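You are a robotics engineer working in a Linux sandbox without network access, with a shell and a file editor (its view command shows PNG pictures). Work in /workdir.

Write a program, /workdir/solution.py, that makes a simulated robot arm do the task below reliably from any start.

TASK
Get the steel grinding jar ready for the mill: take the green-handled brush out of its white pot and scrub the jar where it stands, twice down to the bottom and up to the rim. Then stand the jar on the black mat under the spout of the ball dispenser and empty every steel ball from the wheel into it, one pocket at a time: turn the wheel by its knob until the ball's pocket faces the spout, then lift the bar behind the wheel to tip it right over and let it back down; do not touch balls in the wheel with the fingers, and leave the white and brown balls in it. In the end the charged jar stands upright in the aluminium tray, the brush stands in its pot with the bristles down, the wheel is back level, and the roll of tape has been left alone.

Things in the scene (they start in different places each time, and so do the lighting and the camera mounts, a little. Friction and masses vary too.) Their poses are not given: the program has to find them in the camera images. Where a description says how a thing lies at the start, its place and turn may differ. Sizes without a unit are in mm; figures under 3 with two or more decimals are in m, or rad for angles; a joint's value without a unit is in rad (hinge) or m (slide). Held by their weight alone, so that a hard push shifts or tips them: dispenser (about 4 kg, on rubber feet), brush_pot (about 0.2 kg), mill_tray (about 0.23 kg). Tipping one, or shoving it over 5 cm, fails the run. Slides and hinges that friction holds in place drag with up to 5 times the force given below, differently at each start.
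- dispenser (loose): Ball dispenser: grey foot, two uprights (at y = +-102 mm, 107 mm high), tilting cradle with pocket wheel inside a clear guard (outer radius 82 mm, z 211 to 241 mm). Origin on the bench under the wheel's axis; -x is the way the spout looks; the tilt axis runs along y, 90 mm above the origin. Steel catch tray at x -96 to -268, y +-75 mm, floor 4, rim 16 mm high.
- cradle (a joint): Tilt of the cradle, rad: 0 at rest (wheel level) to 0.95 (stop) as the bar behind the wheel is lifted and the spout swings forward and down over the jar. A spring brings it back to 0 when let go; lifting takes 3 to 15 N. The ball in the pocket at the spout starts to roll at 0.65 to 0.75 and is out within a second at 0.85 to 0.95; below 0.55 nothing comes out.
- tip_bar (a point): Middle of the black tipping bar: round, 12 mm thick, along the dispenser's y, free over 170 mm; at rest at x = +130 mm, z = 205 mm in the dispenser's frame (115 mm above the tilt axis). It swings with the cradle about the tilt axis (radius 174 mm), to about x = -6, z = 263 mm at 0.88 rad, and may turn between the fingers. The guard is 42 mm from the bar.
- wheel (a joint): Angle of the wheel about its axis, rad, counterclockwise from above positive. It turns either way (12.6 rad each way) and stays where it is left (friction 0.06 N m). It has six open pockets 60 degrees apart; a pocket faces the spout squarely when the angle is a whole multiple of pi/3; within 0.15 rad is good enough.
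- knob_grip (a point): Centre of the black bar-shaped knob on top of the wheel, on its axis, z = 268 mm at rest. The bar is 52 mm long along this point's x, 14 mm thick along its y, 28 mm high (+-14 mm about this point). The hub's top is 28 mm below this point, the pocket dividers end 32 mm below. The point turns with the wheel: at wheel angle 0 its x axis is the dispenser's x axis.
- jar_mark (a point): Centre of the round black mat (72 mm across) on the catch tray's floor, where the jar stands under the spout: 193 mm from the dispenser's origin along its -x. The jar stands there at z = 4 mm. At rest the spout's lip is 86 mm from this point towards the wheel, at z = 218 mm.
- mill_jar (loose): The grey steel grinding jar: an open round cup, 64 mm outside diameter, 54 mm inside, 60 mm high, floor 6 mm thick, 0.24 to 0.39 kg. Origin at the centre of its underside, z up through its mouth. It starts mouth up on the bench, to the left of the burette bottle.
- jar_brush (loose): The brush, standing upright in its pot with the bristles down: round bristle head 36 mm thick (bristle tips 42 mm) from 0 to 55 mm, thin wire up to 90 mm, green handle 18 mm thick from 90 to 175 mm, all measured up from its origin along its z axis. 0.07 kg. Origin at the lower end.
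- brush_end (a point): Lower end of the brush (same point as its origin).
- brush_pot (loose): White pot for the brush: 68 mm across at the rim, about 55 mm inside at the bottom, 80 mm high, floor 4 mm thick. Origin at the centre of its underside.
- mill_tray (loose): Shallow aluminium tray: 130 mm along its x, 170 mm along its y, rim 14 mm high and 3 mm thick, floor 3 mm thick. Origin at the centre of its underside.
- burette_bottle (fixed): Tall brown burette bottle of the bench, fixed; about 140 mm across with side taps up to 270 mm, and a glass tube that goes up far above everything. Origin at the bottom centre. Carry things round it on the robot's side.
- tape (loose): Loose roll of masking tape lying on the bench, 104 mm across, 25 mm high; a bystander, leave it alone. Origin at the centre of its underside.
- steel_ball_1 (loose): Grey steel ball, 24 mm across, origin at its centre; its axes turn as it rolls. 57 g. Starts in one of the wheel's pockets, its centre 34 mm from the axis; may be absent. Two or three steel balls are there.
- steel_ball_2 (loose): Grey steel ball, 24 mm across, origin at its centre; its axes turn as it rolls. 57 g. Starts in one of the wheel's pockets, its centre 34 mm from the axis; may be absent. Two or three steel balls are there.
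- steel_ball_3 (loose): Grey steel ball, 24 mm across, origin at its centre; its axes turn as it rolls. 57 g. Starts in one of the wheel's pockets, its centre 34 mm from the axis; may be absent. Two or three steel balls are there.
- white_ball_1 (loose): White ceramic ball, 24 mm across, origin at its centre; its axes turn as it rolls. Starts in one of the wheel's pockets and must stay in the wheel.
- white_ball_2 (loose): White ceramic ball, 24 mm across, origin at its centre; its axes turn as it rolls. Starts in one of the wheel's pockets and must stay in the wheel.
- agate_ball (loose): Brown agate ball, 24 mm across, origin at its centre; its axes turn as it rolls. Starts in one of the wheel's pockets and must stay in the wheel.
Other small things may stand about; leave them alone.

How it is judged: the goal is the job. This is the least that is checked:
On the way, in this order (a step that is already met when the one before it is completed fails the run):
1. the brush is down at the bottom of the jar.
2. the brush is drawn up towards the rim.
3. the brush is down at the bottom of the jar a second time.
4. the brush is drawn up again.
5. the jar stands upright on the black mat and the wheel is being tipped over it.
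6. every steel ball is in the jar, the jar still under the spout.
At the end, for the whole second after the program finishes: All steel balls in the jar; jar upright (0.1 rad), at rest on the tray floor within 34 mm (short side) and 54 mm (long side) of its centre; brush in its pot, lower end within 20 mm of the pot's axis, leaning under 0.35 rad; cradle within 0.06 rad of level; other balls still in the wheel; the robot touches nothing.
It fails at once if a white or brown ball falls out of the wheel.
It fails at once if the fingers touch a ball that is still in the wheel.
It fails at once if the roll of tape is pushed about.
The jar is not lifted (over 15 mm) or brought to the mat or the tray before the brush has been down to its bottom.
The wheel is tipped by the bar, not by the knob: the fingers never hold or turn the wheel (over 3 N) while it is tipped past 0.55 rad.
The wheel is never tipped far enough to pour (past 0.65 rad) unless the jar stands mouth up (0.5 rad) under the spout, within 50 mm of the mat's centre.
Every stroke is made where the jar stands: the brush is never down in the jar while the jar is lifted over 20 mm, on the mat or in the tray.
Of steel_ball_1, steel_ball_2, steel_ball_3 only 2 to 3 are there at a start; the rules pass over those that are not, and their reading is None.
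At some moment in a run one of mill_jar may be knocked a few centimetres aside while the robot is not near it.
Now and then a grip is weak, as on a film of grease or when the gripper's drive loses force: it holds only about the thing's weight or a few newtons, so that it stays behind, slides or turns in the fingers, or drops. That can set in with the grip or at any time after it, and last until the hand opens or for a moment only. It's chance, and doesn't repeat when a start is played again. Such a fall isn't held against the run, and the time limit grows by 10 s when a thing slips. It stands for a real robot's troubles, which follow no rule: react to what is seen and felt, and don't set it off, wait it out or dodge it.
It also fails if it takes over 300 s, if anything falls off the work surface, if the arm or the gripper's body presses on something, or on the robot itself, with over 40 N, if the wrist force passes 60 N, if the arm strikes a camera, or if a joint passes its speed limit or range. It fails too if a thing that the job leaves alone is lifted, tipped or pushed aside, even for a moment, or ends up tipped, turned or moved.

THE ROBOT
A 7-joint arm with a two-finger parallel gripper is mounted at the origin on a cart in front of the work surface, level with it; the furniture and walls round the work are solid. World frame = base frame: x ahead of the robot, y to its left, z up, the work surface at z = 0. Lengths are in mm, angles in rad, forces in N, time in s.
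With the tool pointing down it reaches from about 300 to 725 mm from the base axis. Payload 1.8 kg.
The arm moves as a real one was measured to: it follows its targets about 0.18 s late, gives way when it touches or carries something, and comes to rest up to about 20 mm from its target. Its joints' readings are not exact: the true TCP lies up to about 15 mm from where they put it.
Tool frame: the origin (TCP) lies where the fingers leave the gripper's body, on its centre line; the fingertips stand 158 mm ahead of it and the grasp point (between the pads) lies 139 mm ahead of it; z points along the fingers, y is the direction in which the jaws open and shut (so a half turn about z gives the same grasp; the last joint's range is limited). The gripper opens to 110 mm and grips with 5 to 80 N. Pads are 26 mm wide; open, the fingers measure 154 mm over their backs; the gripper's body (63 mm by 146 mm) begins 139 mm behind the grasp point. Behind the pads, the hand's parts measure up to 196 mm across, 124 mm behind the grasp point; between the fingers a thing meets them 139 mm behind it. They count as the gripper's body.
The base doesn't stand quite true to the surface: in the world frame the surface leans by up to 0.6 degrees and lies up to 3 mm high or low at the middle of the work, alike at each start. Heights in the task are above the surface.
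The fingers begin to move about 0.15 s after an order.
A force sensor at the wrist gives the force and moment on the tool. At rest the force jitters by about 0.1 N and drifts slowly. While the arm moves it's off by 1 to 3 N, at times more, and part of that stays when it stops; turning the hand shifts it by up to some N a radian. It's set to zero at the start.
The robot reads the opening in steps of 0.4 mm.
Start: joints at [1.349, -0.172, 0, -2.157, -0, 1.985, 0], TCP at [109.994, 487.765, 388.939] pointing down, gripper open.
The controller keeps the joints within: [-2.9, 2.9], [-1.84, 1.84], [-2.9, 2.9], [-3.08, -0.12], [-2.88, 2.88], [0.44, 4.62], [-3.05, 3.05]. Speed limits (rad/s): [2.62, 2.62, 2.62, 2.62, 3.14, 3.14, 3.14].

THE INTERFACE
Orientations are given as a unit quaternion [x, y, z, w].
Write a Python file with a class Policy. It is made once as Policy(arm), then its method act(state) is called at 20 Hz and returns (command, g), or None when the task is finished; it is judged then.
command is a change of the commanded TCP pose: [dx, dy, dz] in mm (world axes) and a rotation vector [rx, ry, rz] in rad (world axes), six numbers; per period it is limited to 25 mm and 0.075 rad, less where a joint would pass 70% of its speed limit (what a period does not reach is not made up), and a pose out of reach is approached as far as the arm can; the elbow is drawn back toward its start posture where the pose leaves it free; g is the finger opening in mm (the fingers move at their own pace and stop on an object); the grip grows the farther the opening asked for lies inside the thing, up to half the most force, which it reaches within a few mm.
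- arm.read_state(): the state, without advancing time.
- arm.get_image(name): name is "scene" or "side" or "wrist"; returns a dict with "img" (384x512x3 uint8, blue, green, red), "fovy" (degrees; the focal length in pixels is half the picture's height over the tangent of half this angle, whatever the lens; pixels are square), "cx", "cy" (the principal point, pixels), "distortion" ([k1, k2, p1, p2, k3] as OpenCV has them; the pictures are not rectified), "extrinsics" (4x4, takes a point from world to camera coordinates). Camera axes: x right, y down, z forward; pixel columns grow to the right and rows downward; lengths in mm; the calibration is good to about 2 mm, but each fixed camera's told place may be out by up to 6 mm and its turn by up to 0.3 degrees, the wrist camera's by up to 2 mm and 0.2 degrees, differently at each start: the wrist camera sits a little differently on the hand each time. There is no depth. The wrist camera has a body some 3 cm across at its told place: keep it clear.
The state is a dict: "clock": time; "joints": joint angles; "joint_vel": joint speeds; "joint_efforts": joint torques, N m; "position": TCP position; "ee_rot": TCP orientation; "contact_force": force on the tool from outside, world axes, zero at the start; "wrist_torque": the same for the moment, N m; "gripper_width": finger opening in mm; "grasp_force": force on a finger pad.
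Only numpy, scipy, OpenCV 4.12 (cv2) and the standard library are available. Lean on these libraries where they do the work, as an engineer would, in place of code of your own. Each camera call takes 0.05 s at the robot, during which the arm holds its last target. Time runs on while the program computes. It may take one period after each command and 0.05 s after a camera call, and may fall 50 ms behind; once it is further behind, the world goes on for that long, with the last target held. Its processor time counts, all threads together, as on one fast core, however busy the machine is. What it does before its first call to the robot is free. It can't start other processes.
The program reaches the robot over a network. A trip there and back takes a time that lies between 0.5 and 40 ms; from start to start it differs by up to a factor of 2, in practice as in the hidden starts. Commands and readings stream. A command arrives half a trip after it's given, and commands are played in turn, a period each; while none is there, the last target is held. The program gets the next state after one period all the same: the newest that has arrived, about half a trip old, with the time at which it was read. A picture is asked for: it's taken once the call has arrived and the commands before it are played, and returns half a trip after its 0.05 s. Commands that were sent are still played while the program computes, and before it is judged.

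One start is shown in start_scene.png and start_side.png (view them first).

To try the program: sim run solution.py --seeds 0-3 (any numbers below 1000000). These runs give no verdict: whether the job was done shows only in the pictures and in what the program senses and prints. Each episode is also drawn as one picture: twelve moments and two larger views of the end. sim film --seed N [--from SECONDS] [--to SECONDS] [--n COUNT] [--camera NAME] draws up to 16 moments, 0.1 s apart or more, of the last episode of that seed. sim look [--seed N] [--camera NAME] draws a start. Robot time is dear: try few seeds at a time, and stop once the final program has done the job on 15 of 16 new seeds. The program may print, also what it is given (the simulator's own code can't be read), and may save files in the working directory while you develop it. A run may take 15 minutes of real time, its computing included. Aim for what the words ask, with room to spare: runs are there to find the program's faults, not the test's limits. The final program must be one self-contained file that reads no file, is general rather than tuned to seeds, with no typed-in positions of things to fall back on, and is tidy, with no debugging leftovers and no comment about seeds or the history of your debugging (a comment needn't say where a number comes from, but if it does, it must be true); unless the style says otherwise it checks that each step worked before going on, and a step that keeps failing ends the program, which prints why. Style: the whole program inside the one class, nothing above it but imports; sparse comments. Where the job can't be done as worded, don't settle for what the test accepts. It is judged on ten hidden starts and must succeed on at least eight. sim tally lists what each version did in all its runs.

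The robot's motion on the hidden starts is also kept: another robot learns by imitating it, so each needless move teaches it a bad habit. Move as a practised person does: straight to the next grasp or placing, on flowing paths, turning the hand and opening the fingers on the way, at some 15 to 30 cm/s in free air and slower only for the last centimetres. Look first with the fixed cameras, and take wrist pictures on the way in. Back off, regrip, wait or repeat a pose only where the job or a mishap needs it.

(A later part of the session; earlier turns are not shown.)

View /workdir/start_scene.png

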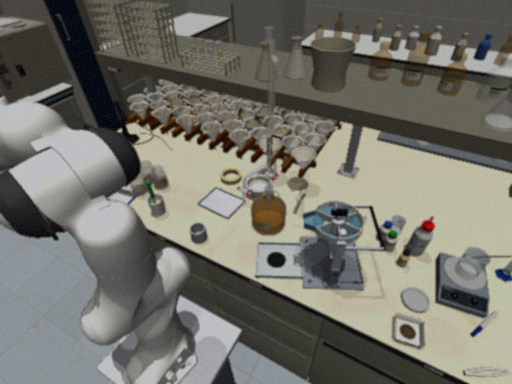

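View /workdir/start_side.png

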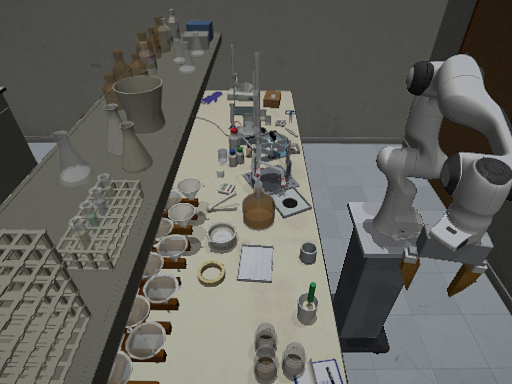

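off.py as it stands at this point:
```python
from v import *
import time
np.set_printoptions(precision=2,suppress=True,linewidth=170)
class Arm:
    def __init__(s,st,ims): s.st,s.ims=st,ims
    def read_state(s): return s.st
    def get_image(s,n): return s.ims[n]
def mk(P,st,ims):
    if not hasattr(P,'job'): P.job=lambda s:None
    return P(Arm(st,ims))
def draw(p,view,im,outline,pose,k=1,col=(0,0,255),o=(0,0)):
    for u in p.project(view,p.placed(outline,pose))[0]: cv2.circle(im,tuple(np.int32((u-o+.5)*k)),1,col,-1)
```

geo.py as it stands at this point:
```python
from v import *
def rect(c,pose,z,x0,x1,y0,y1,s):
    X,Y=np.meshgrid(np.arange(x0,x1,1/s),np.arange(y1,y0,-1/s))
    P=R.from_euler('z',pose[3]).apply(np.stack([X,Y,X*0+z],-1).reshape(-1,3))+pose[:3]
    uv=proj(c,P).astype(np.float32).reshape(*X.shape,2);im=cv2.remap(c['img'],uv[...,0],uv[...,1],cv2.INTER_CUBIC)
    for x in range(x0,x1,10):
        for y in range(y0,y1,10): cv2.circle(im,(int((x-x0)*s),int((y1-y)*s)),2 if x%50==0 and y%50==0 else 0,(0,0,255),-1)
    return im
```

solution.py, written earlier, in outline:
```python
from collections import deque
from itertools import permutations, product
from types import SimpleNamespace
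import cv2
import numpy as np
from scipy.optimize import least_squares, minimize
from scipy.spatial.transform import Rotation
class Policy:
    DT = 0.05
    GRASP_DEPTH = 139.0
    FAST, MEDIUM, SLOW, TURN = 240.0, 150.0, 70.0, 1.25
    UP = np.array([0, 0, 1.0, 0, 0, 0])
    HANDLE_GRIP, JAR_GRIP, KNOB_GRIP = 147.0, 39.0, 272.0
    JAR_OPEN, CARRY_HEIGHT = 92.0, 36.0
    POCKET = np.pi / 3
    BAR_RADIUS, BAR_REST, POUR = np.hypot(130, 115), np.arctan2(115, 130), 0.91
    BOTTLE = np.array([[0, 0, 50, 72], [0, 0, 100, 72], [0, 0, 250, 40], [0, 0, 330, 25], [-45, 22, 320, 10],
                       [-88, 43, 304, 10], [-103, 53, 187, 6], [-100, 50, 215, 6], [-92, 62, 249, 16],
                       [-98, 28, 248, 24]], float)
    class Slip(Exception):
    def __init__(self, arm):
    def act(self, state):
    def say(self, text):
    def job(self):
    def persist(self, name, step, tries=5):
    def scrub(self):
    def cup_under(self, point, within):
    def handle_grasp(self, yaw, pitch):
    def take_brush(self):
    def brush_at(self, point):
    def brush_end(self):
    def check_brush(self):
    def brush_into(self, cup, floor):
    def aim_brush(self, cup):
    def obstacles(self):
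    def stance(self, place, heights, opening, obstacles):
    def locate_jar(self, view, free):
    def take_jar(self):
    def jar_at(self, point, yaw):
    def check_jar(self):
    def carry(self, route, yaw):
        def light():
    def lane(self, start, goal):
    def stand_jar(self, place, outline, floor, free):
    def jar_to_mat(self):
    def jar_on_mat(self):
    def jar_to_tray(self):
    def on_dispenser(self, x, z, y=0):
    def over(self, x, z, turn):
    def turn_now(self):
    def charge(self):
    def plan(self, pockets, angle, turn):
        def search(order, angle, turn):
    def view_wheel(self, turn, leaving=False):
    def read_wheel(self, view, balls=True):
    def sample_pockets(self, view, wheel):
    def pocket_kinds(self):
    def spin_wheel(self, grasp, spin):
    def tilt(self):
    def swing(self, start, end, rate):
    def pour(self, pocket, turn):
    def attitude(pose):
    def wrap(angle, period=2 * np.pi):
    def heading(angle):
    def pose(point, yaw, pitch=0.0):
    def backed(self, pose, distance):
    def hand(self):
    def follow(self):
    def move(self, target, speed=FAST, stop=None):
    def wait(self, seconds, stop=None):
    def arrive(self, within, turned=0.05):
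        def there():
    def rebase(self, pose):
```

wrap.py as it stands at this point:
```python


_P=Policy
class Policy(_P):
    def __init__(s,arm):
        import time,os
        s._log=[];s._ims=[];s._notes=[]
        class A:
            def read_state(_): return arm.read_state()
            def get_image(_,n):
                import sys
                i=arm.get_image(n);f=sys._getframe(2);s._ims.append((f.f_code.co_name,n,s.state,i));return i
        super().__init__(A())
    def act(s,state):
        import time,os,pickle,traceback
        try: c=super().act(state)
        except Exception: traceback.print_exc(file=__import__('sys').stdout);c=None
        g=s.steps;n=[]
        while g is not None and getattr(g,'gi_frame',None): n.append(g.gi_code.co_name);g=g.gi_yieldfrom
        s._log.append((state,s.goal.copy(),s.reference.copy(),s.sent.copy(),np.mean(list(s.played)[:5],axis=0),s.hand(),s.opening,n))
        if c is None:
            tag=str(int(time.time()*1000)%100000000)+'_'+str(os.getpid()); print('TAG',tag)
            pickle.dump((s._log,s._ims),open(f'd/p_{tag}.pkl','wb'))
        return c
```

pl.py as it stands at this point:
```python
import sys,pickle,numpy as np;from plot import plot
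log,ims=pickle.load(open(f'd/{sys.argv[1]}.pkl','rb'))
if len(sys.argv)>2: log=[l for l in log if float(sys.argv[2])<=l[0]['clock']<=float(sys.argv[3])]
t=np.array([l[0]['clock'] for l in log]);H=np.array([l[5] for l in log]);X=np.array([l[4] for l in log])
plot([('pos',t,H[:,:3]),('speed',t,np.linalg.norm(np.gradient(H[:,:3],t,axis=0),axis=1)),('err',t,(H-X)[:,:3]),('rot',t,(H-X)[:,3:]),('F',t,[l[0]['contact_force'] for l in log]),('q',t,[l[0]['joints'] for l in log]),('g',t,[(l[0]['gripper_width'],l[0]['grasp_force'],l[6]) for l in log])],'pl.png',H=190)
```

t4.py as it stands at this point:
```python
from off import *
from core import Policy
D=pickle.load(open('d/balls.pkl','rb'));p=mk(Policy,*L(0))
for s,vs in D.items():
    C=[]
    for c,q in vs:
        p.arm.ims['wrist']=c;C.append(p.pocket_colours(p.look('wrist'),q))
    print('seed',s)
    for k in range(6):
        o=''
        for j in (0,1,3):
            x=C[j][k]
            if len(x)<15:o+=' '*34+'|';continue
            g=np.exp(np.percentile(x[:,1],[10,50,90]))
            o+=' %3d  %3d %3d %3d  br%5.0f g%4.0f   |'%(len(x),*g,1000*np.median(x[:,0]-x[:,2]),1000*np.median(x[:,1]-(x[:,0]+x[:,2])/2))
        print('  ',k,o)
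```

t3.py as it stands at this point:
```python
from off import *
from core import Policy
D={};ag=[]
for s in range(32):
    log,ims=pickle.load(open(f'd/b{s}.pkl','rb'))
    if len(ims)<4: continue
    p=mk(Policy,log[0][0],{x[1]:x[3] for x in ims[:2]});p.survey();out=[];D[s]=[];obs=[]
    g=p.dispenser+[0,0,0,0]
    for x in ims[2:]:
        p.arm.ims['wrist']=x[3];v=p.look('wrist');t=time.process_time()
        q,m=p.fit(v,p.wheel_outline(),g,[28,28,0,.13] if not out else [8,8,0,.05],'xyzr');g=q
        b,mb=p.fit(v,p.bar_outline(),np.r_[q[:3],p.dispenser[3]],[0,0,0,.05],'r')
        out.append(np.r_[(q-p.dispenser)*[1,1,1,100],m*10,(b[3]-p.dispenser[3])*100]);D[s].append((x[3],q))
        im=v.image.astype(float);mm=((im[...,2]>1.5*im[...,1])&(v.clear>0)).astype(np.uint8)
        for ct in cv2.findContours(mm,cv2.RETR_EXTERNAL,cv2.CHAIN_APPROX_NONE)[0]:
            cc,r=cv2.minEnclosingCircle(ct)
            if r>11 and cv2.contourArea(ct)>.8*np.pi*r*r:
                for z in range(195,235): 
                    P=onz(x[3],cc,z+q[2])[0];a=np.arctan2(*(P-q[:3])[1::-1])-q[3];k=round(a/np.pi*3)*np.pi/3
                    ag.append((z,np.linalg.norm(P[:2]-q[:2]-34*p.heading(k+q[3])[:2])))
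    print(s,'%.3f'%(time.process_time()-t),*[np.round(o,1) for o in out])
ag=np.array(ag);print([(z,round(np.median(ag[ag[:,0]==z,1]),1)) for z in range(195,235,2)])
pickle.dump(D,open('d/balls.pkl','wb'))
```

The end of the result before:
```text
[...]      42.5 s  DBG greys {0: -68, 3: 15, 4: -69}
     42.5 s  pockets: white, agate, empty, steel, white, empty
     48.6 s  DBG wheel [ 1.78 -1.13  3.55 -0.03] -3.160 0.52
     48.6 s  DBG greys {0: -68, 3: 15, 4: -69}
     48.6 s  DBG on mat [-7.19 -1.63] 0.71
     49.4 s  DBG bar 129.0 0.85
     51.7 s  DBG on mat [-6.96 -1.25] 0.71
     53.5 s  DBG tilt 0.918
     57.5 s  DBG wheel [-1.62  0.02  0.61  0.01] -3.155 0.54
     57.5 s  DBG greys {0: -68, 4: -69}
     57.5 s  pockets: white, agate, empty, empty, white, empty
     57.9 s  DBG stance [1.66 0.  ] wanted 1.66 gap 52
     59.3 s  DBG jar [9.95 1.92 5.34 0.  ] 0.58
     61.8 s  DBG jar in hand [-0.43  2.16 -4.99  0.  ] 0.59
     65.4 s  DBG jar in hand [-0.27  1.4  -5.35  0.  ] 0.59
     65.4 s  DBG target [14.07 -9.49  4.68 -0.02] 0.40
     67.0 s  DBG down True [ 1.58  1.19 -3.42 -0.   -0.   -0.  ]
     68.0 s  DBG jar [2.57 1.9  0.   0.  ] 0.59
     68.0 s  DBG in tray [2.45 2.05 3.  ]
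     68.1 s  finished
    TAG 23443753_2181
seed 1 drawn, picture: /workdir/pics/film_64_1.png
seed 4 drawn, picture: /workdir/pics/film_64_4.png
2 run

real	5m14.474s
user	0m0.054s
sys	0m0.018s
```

```bash
cd /workdir; rm -f d/c1.pkl; python3 - <<'E'
s=open('wrap.py').read()
s=s.replace("pickle.dump((s._log,s._ims),open(f'd/p_{tag}.pkl','wb'))","pickle.dump((s._log,s._ims[:85]),open(f'd/p_{tag}.pkl','wb'))")
open('wrap.py','w').write(s)
E
cat > ims.py <<'E'
import sys,pickle,cv2,numpy as np
log,ims=pickle.load(open(f'd/{sys.argv[1]}.pkl','rb'))
a,b=(float(sys.argv[2]),float(sys.argv[3])) if len(sys.argv)>2 else (0.1,999)
o=[]
for x in ims:
    if a<=x[2]['clock']<=b:
        i=x[3]['img'].copy()
        if x[1]=='scene': i=cv2.resize(i[180:324,220:412],(512,384),interpolation=cv2.INTER_CUBIC)
        cv2.putText(i,'%s %.1f'%(x[0],x[2]['clock']),(5,20),0,.7,(0,0,255),2);o.append(i)
n=4 if len(o)<=20 else 6
while len(o)%n:o.append(o[0]*0)
im=np.vstack([np.hstack(o[i:i+n]) for i in range(0,len(o),n)]);k=min(1,2000/im.shape[1]);cv2.imwrite('w.png',cv2.resize(im,None,fx=k,fy=k,interpolation=cv2.INTER_AREA))
E
python3 ims.py c4; python3 pl.py c4 0 27; cp pl.png pl0.png;  python3 pl.py c4 26 69
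```

View /workdir/w.png

View /workdir/pl0.png

View /workdir/pl.png

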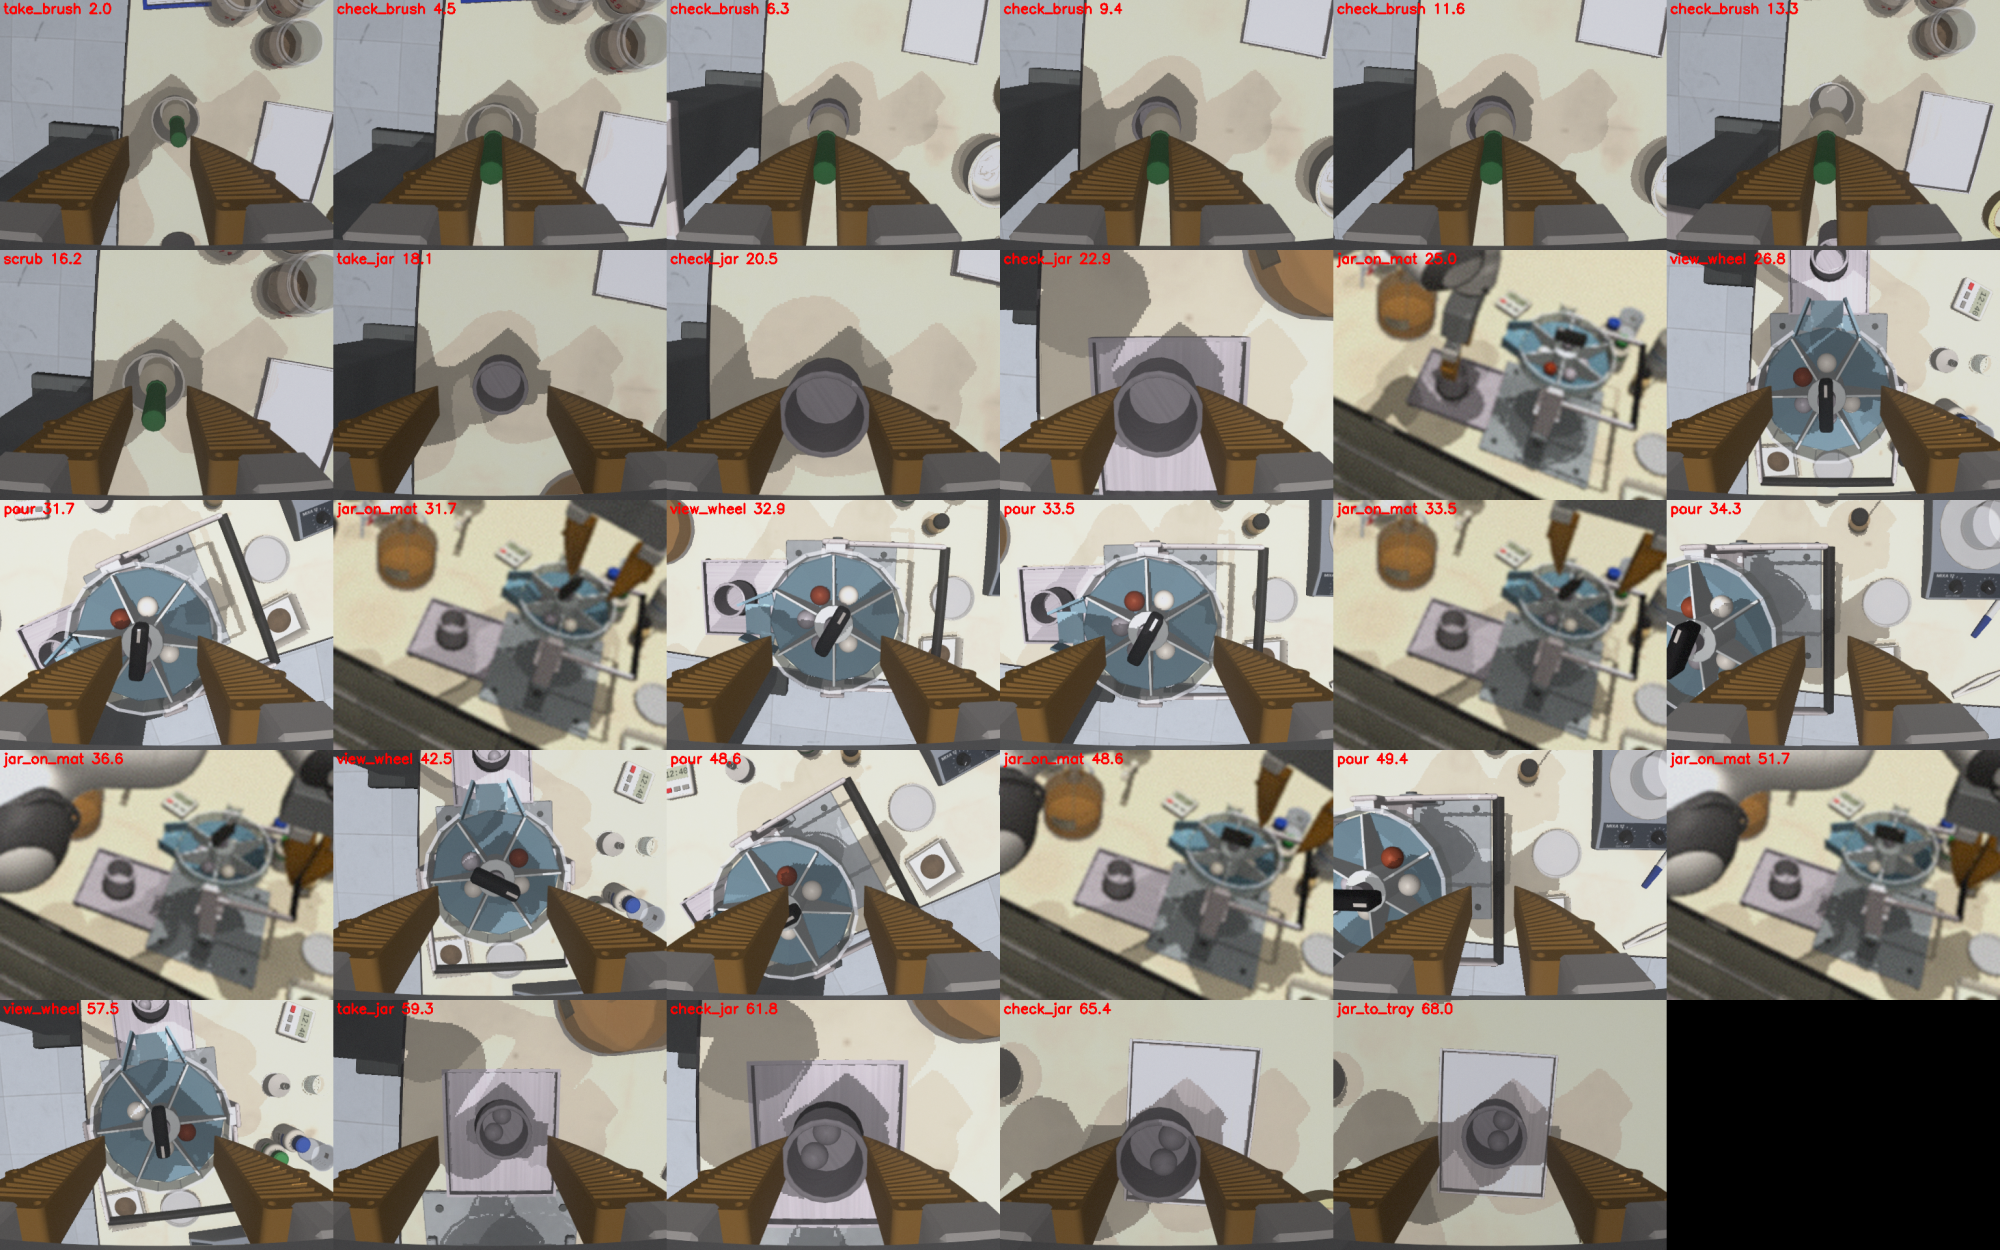

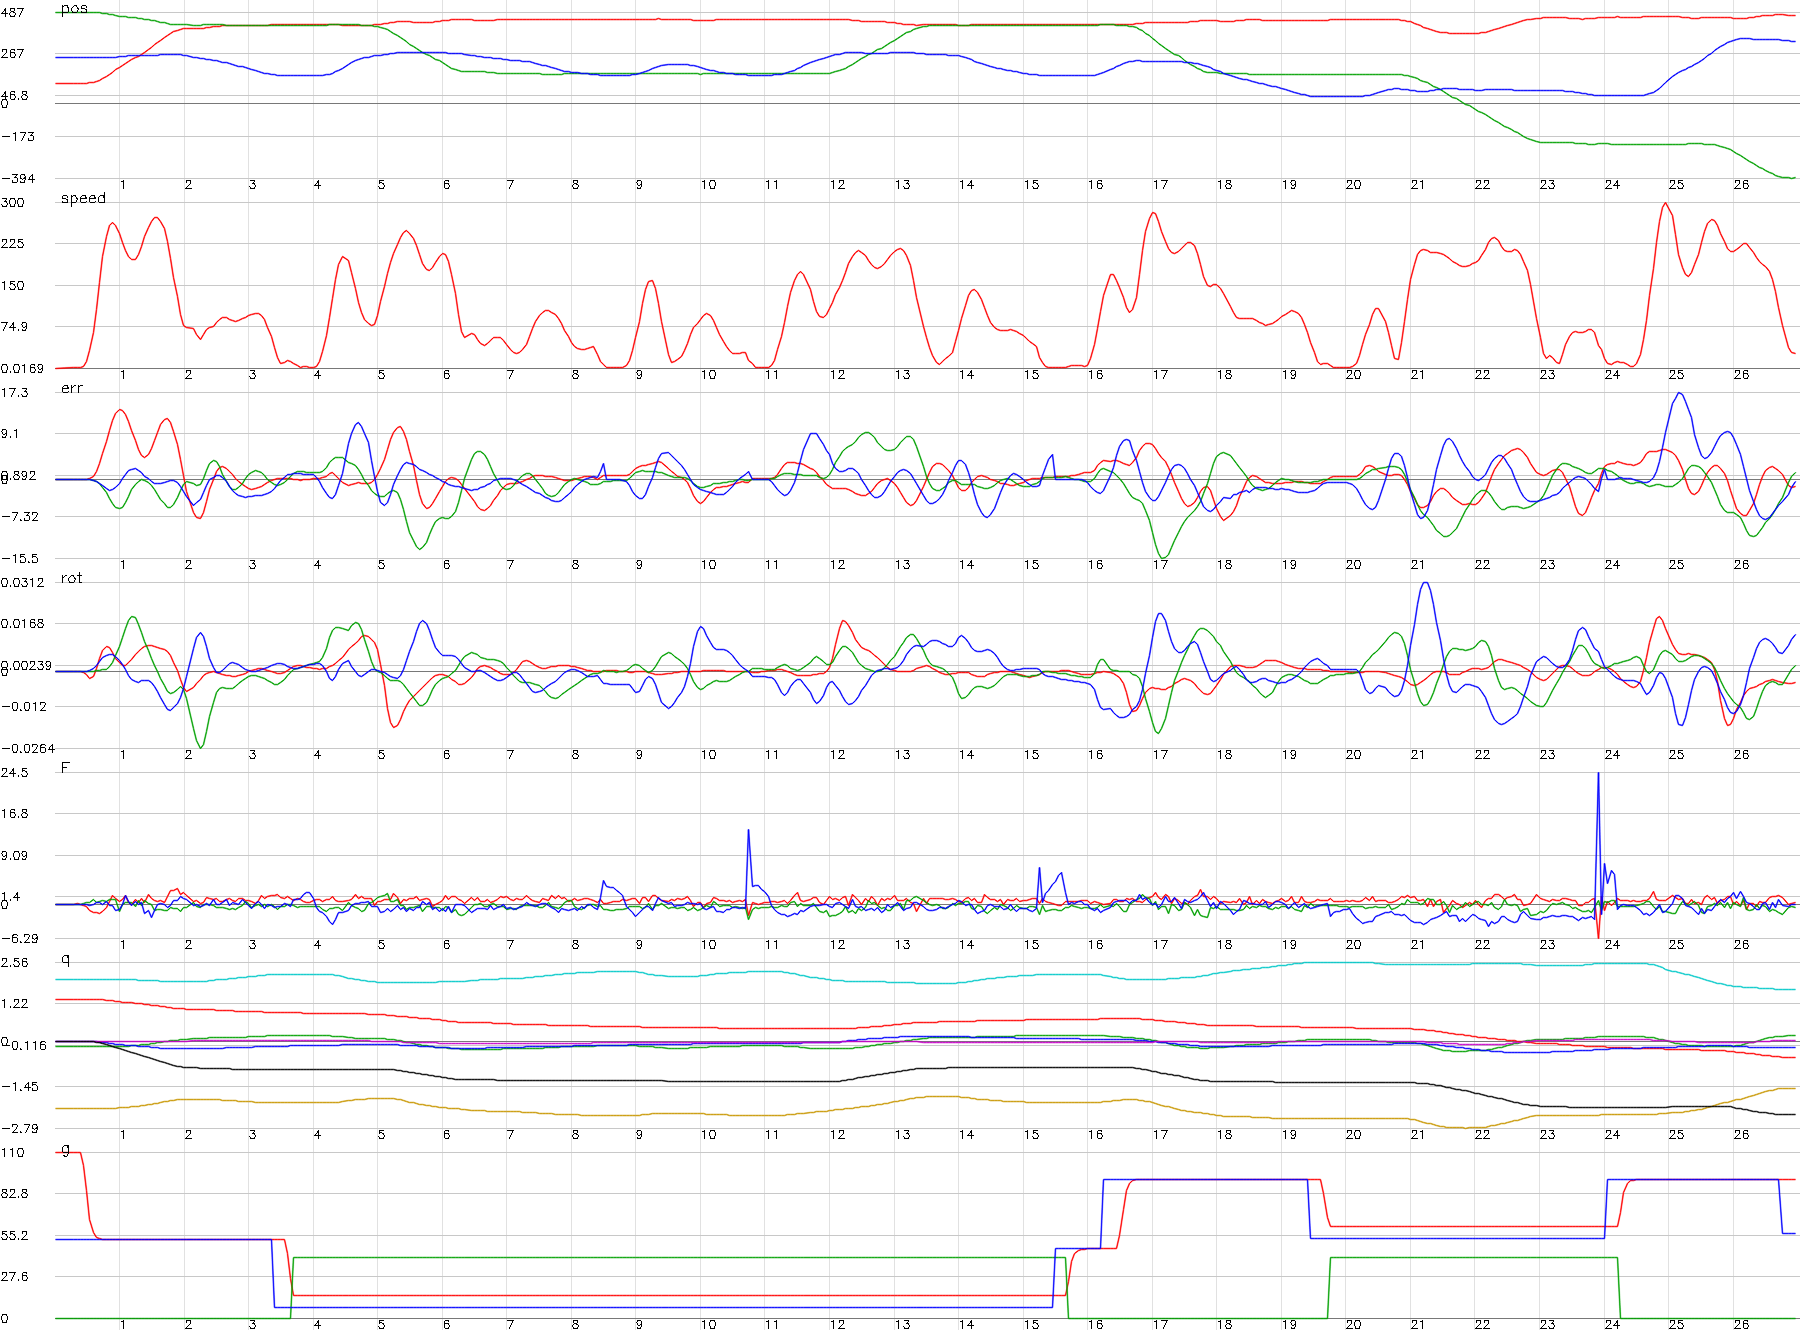

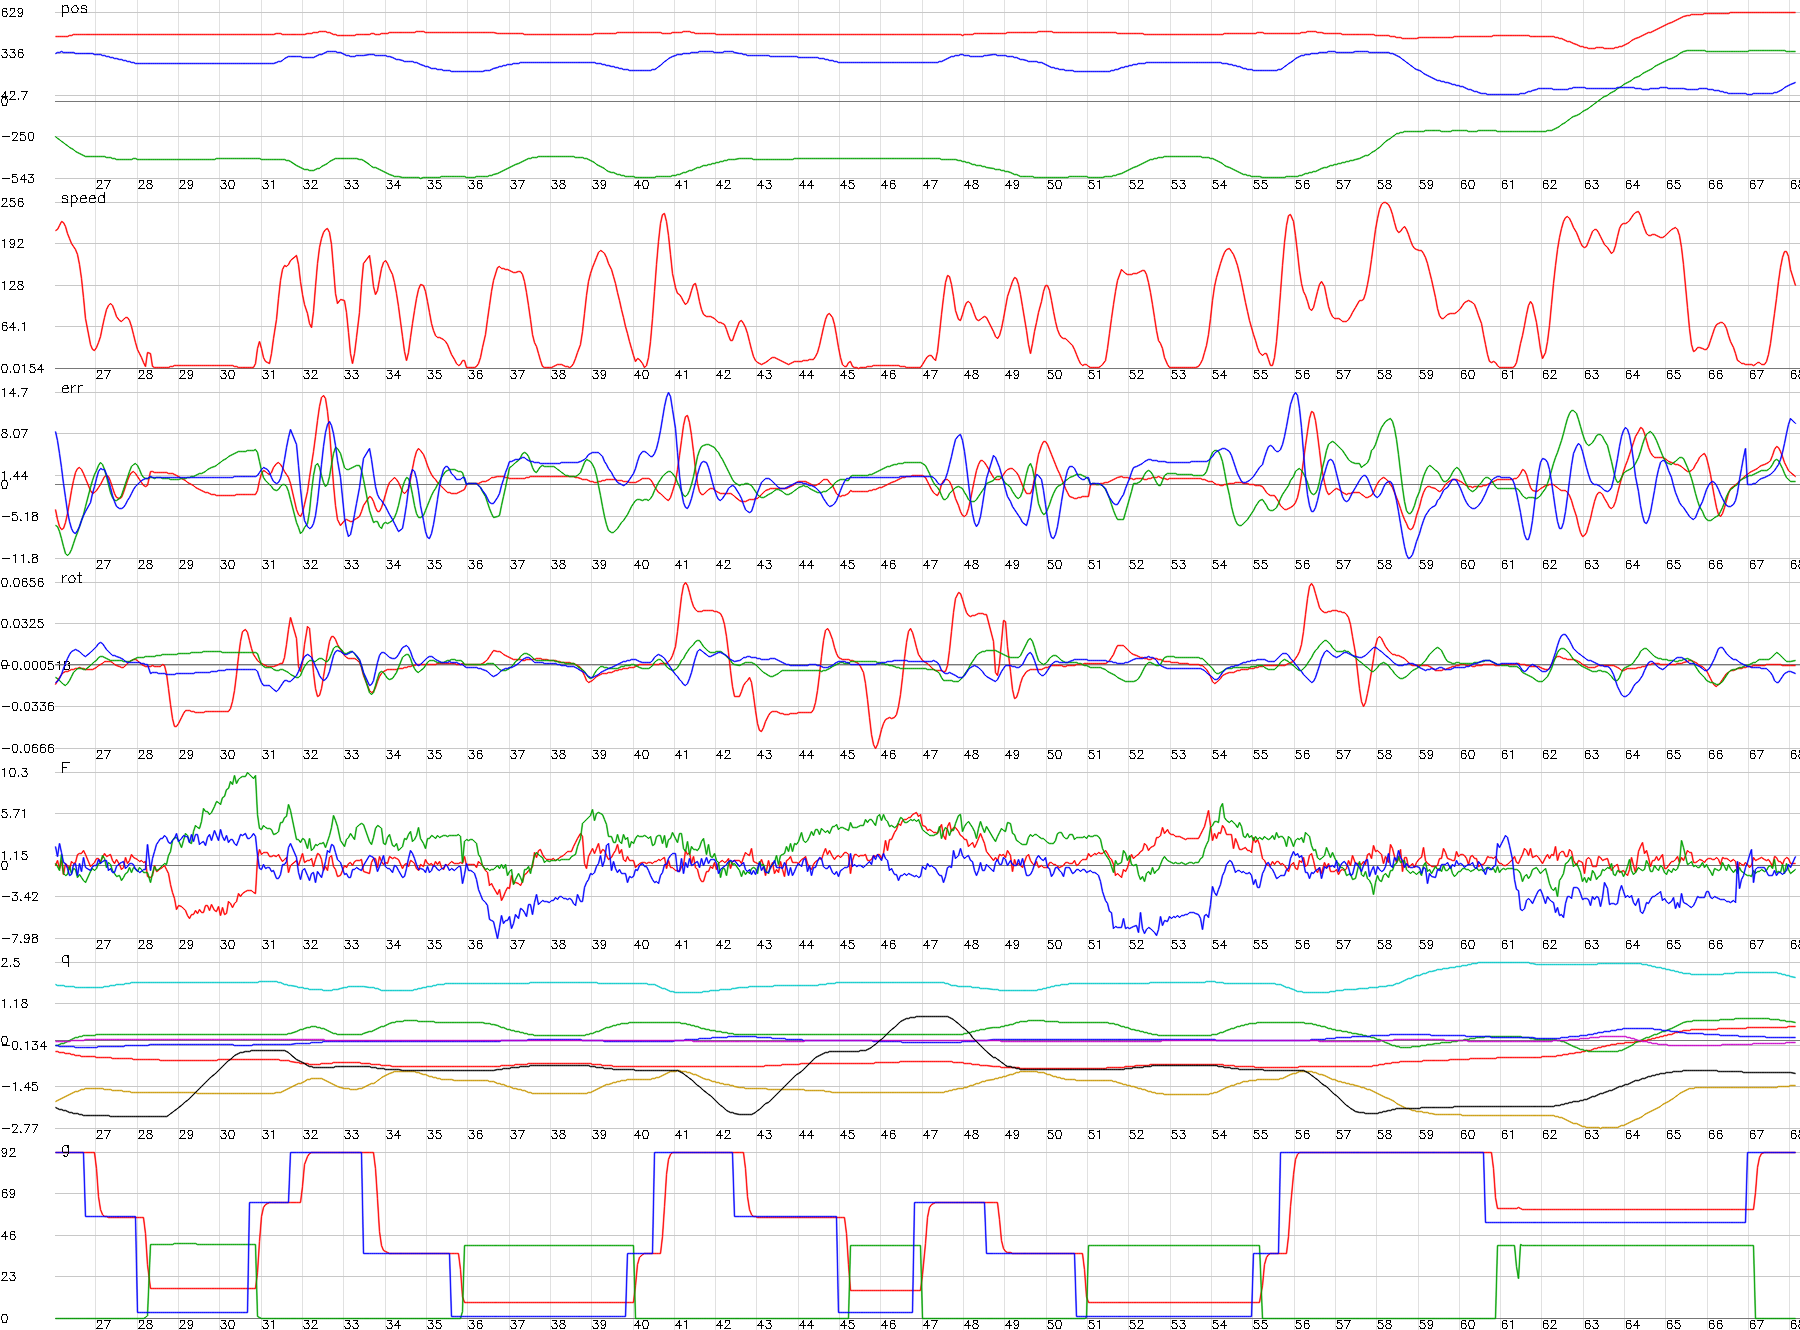

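```bash
cd /workdir; sed -i 's/np.mean(list(s.played)\[:5\],axis=0)/np.average(list(s.played)[:6],axis=0,weights=[1,4,5,5,4,2])/' wrap.py
cat > t5.py <<'E'
from off import *
from solution import Policy
from geo import rect
log,ims=pickle.load(open('d/c4.pkl','rb'))
p=mk(Policy,log[0][0],{x[1]:x[3] for x in ims[:3]});p.survey()
def at(t,n='wrist'):
    x=min([x for x in ims if x[1]==n],key=lambda x:abs(x[2]['clock']-t));p.arm.ims[n]=x[3];p.state=x[2];return p.look(n)
v=at(6.3);a=cv2.resize(v.image[150:330,170:330],None,fx=5,fy=5,interpolation=cv2.INTER_CUBIC)
e,ax=p.fit_handle([v],v.grasp+v.tool@[1,0,148],v.tool@[0,0,-1],True)
for sec,col in (([(9,90),(9,175)],(0,0,255)),([(18,55),(21,55)],(255,0,0))):
  for u in p.project(v,p.brush_surface(e,ax,sec)): cv2.circle(a,np.int32((u-[170,150]+.5)*5).tolist(),2,col,-1)
v=at(31.7);w=v.image.copy();w[v.clear==0]//=2;wd=p.state['gripper_width']/2
for sg in (-1,1):
    P=np.array([[x,sg*(wd+y),z] for x,y,z in ((14,-1,21),(-14,-1,21),(14,5,21),(15,-1,-90),(-20,-1,-90),(16,40,-75),(16,60,-110),(-20,60,-110))])
    cv2.polylines(w,[cv2.convexHull(np.int32(p.project(v,v.grasp+P@v.tool.T)))],True,(0,0,255))
w=cv2.resize(w,(1200,900))
D=pickle.load(open('d/balls.pkl','rb'));acc={241:[],205:[]}
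for s,vs in D.items():
    if s==0: continue
    l,i=pickle.load(open(f'd/b{s}.pkl','rb'));q=mk(Policy,l[0][0],{'wrist':vs[0][0],**{x[1]:x[3] for x in i[:2]}});q.survey()
    for z,k in ((241,1),(205,3)): acc[z].append(rect(vs[k][0],np.r_[vs[k][1][:3],q.dispenser[3]],z,-110,150,-110,110,3.8))
b=np.hstack([np.mean(acc[z],0).astype(np.uint8) for z in acc])
top=np.hstack([a,w]);b=cv2.copyMakeBorder(b,0,0,0,2000-b.shape[1],0)
cv2.imwrite('t.png',np.vstack([top,b]))
E
python3 t5.py
```

View /workdir/t.png

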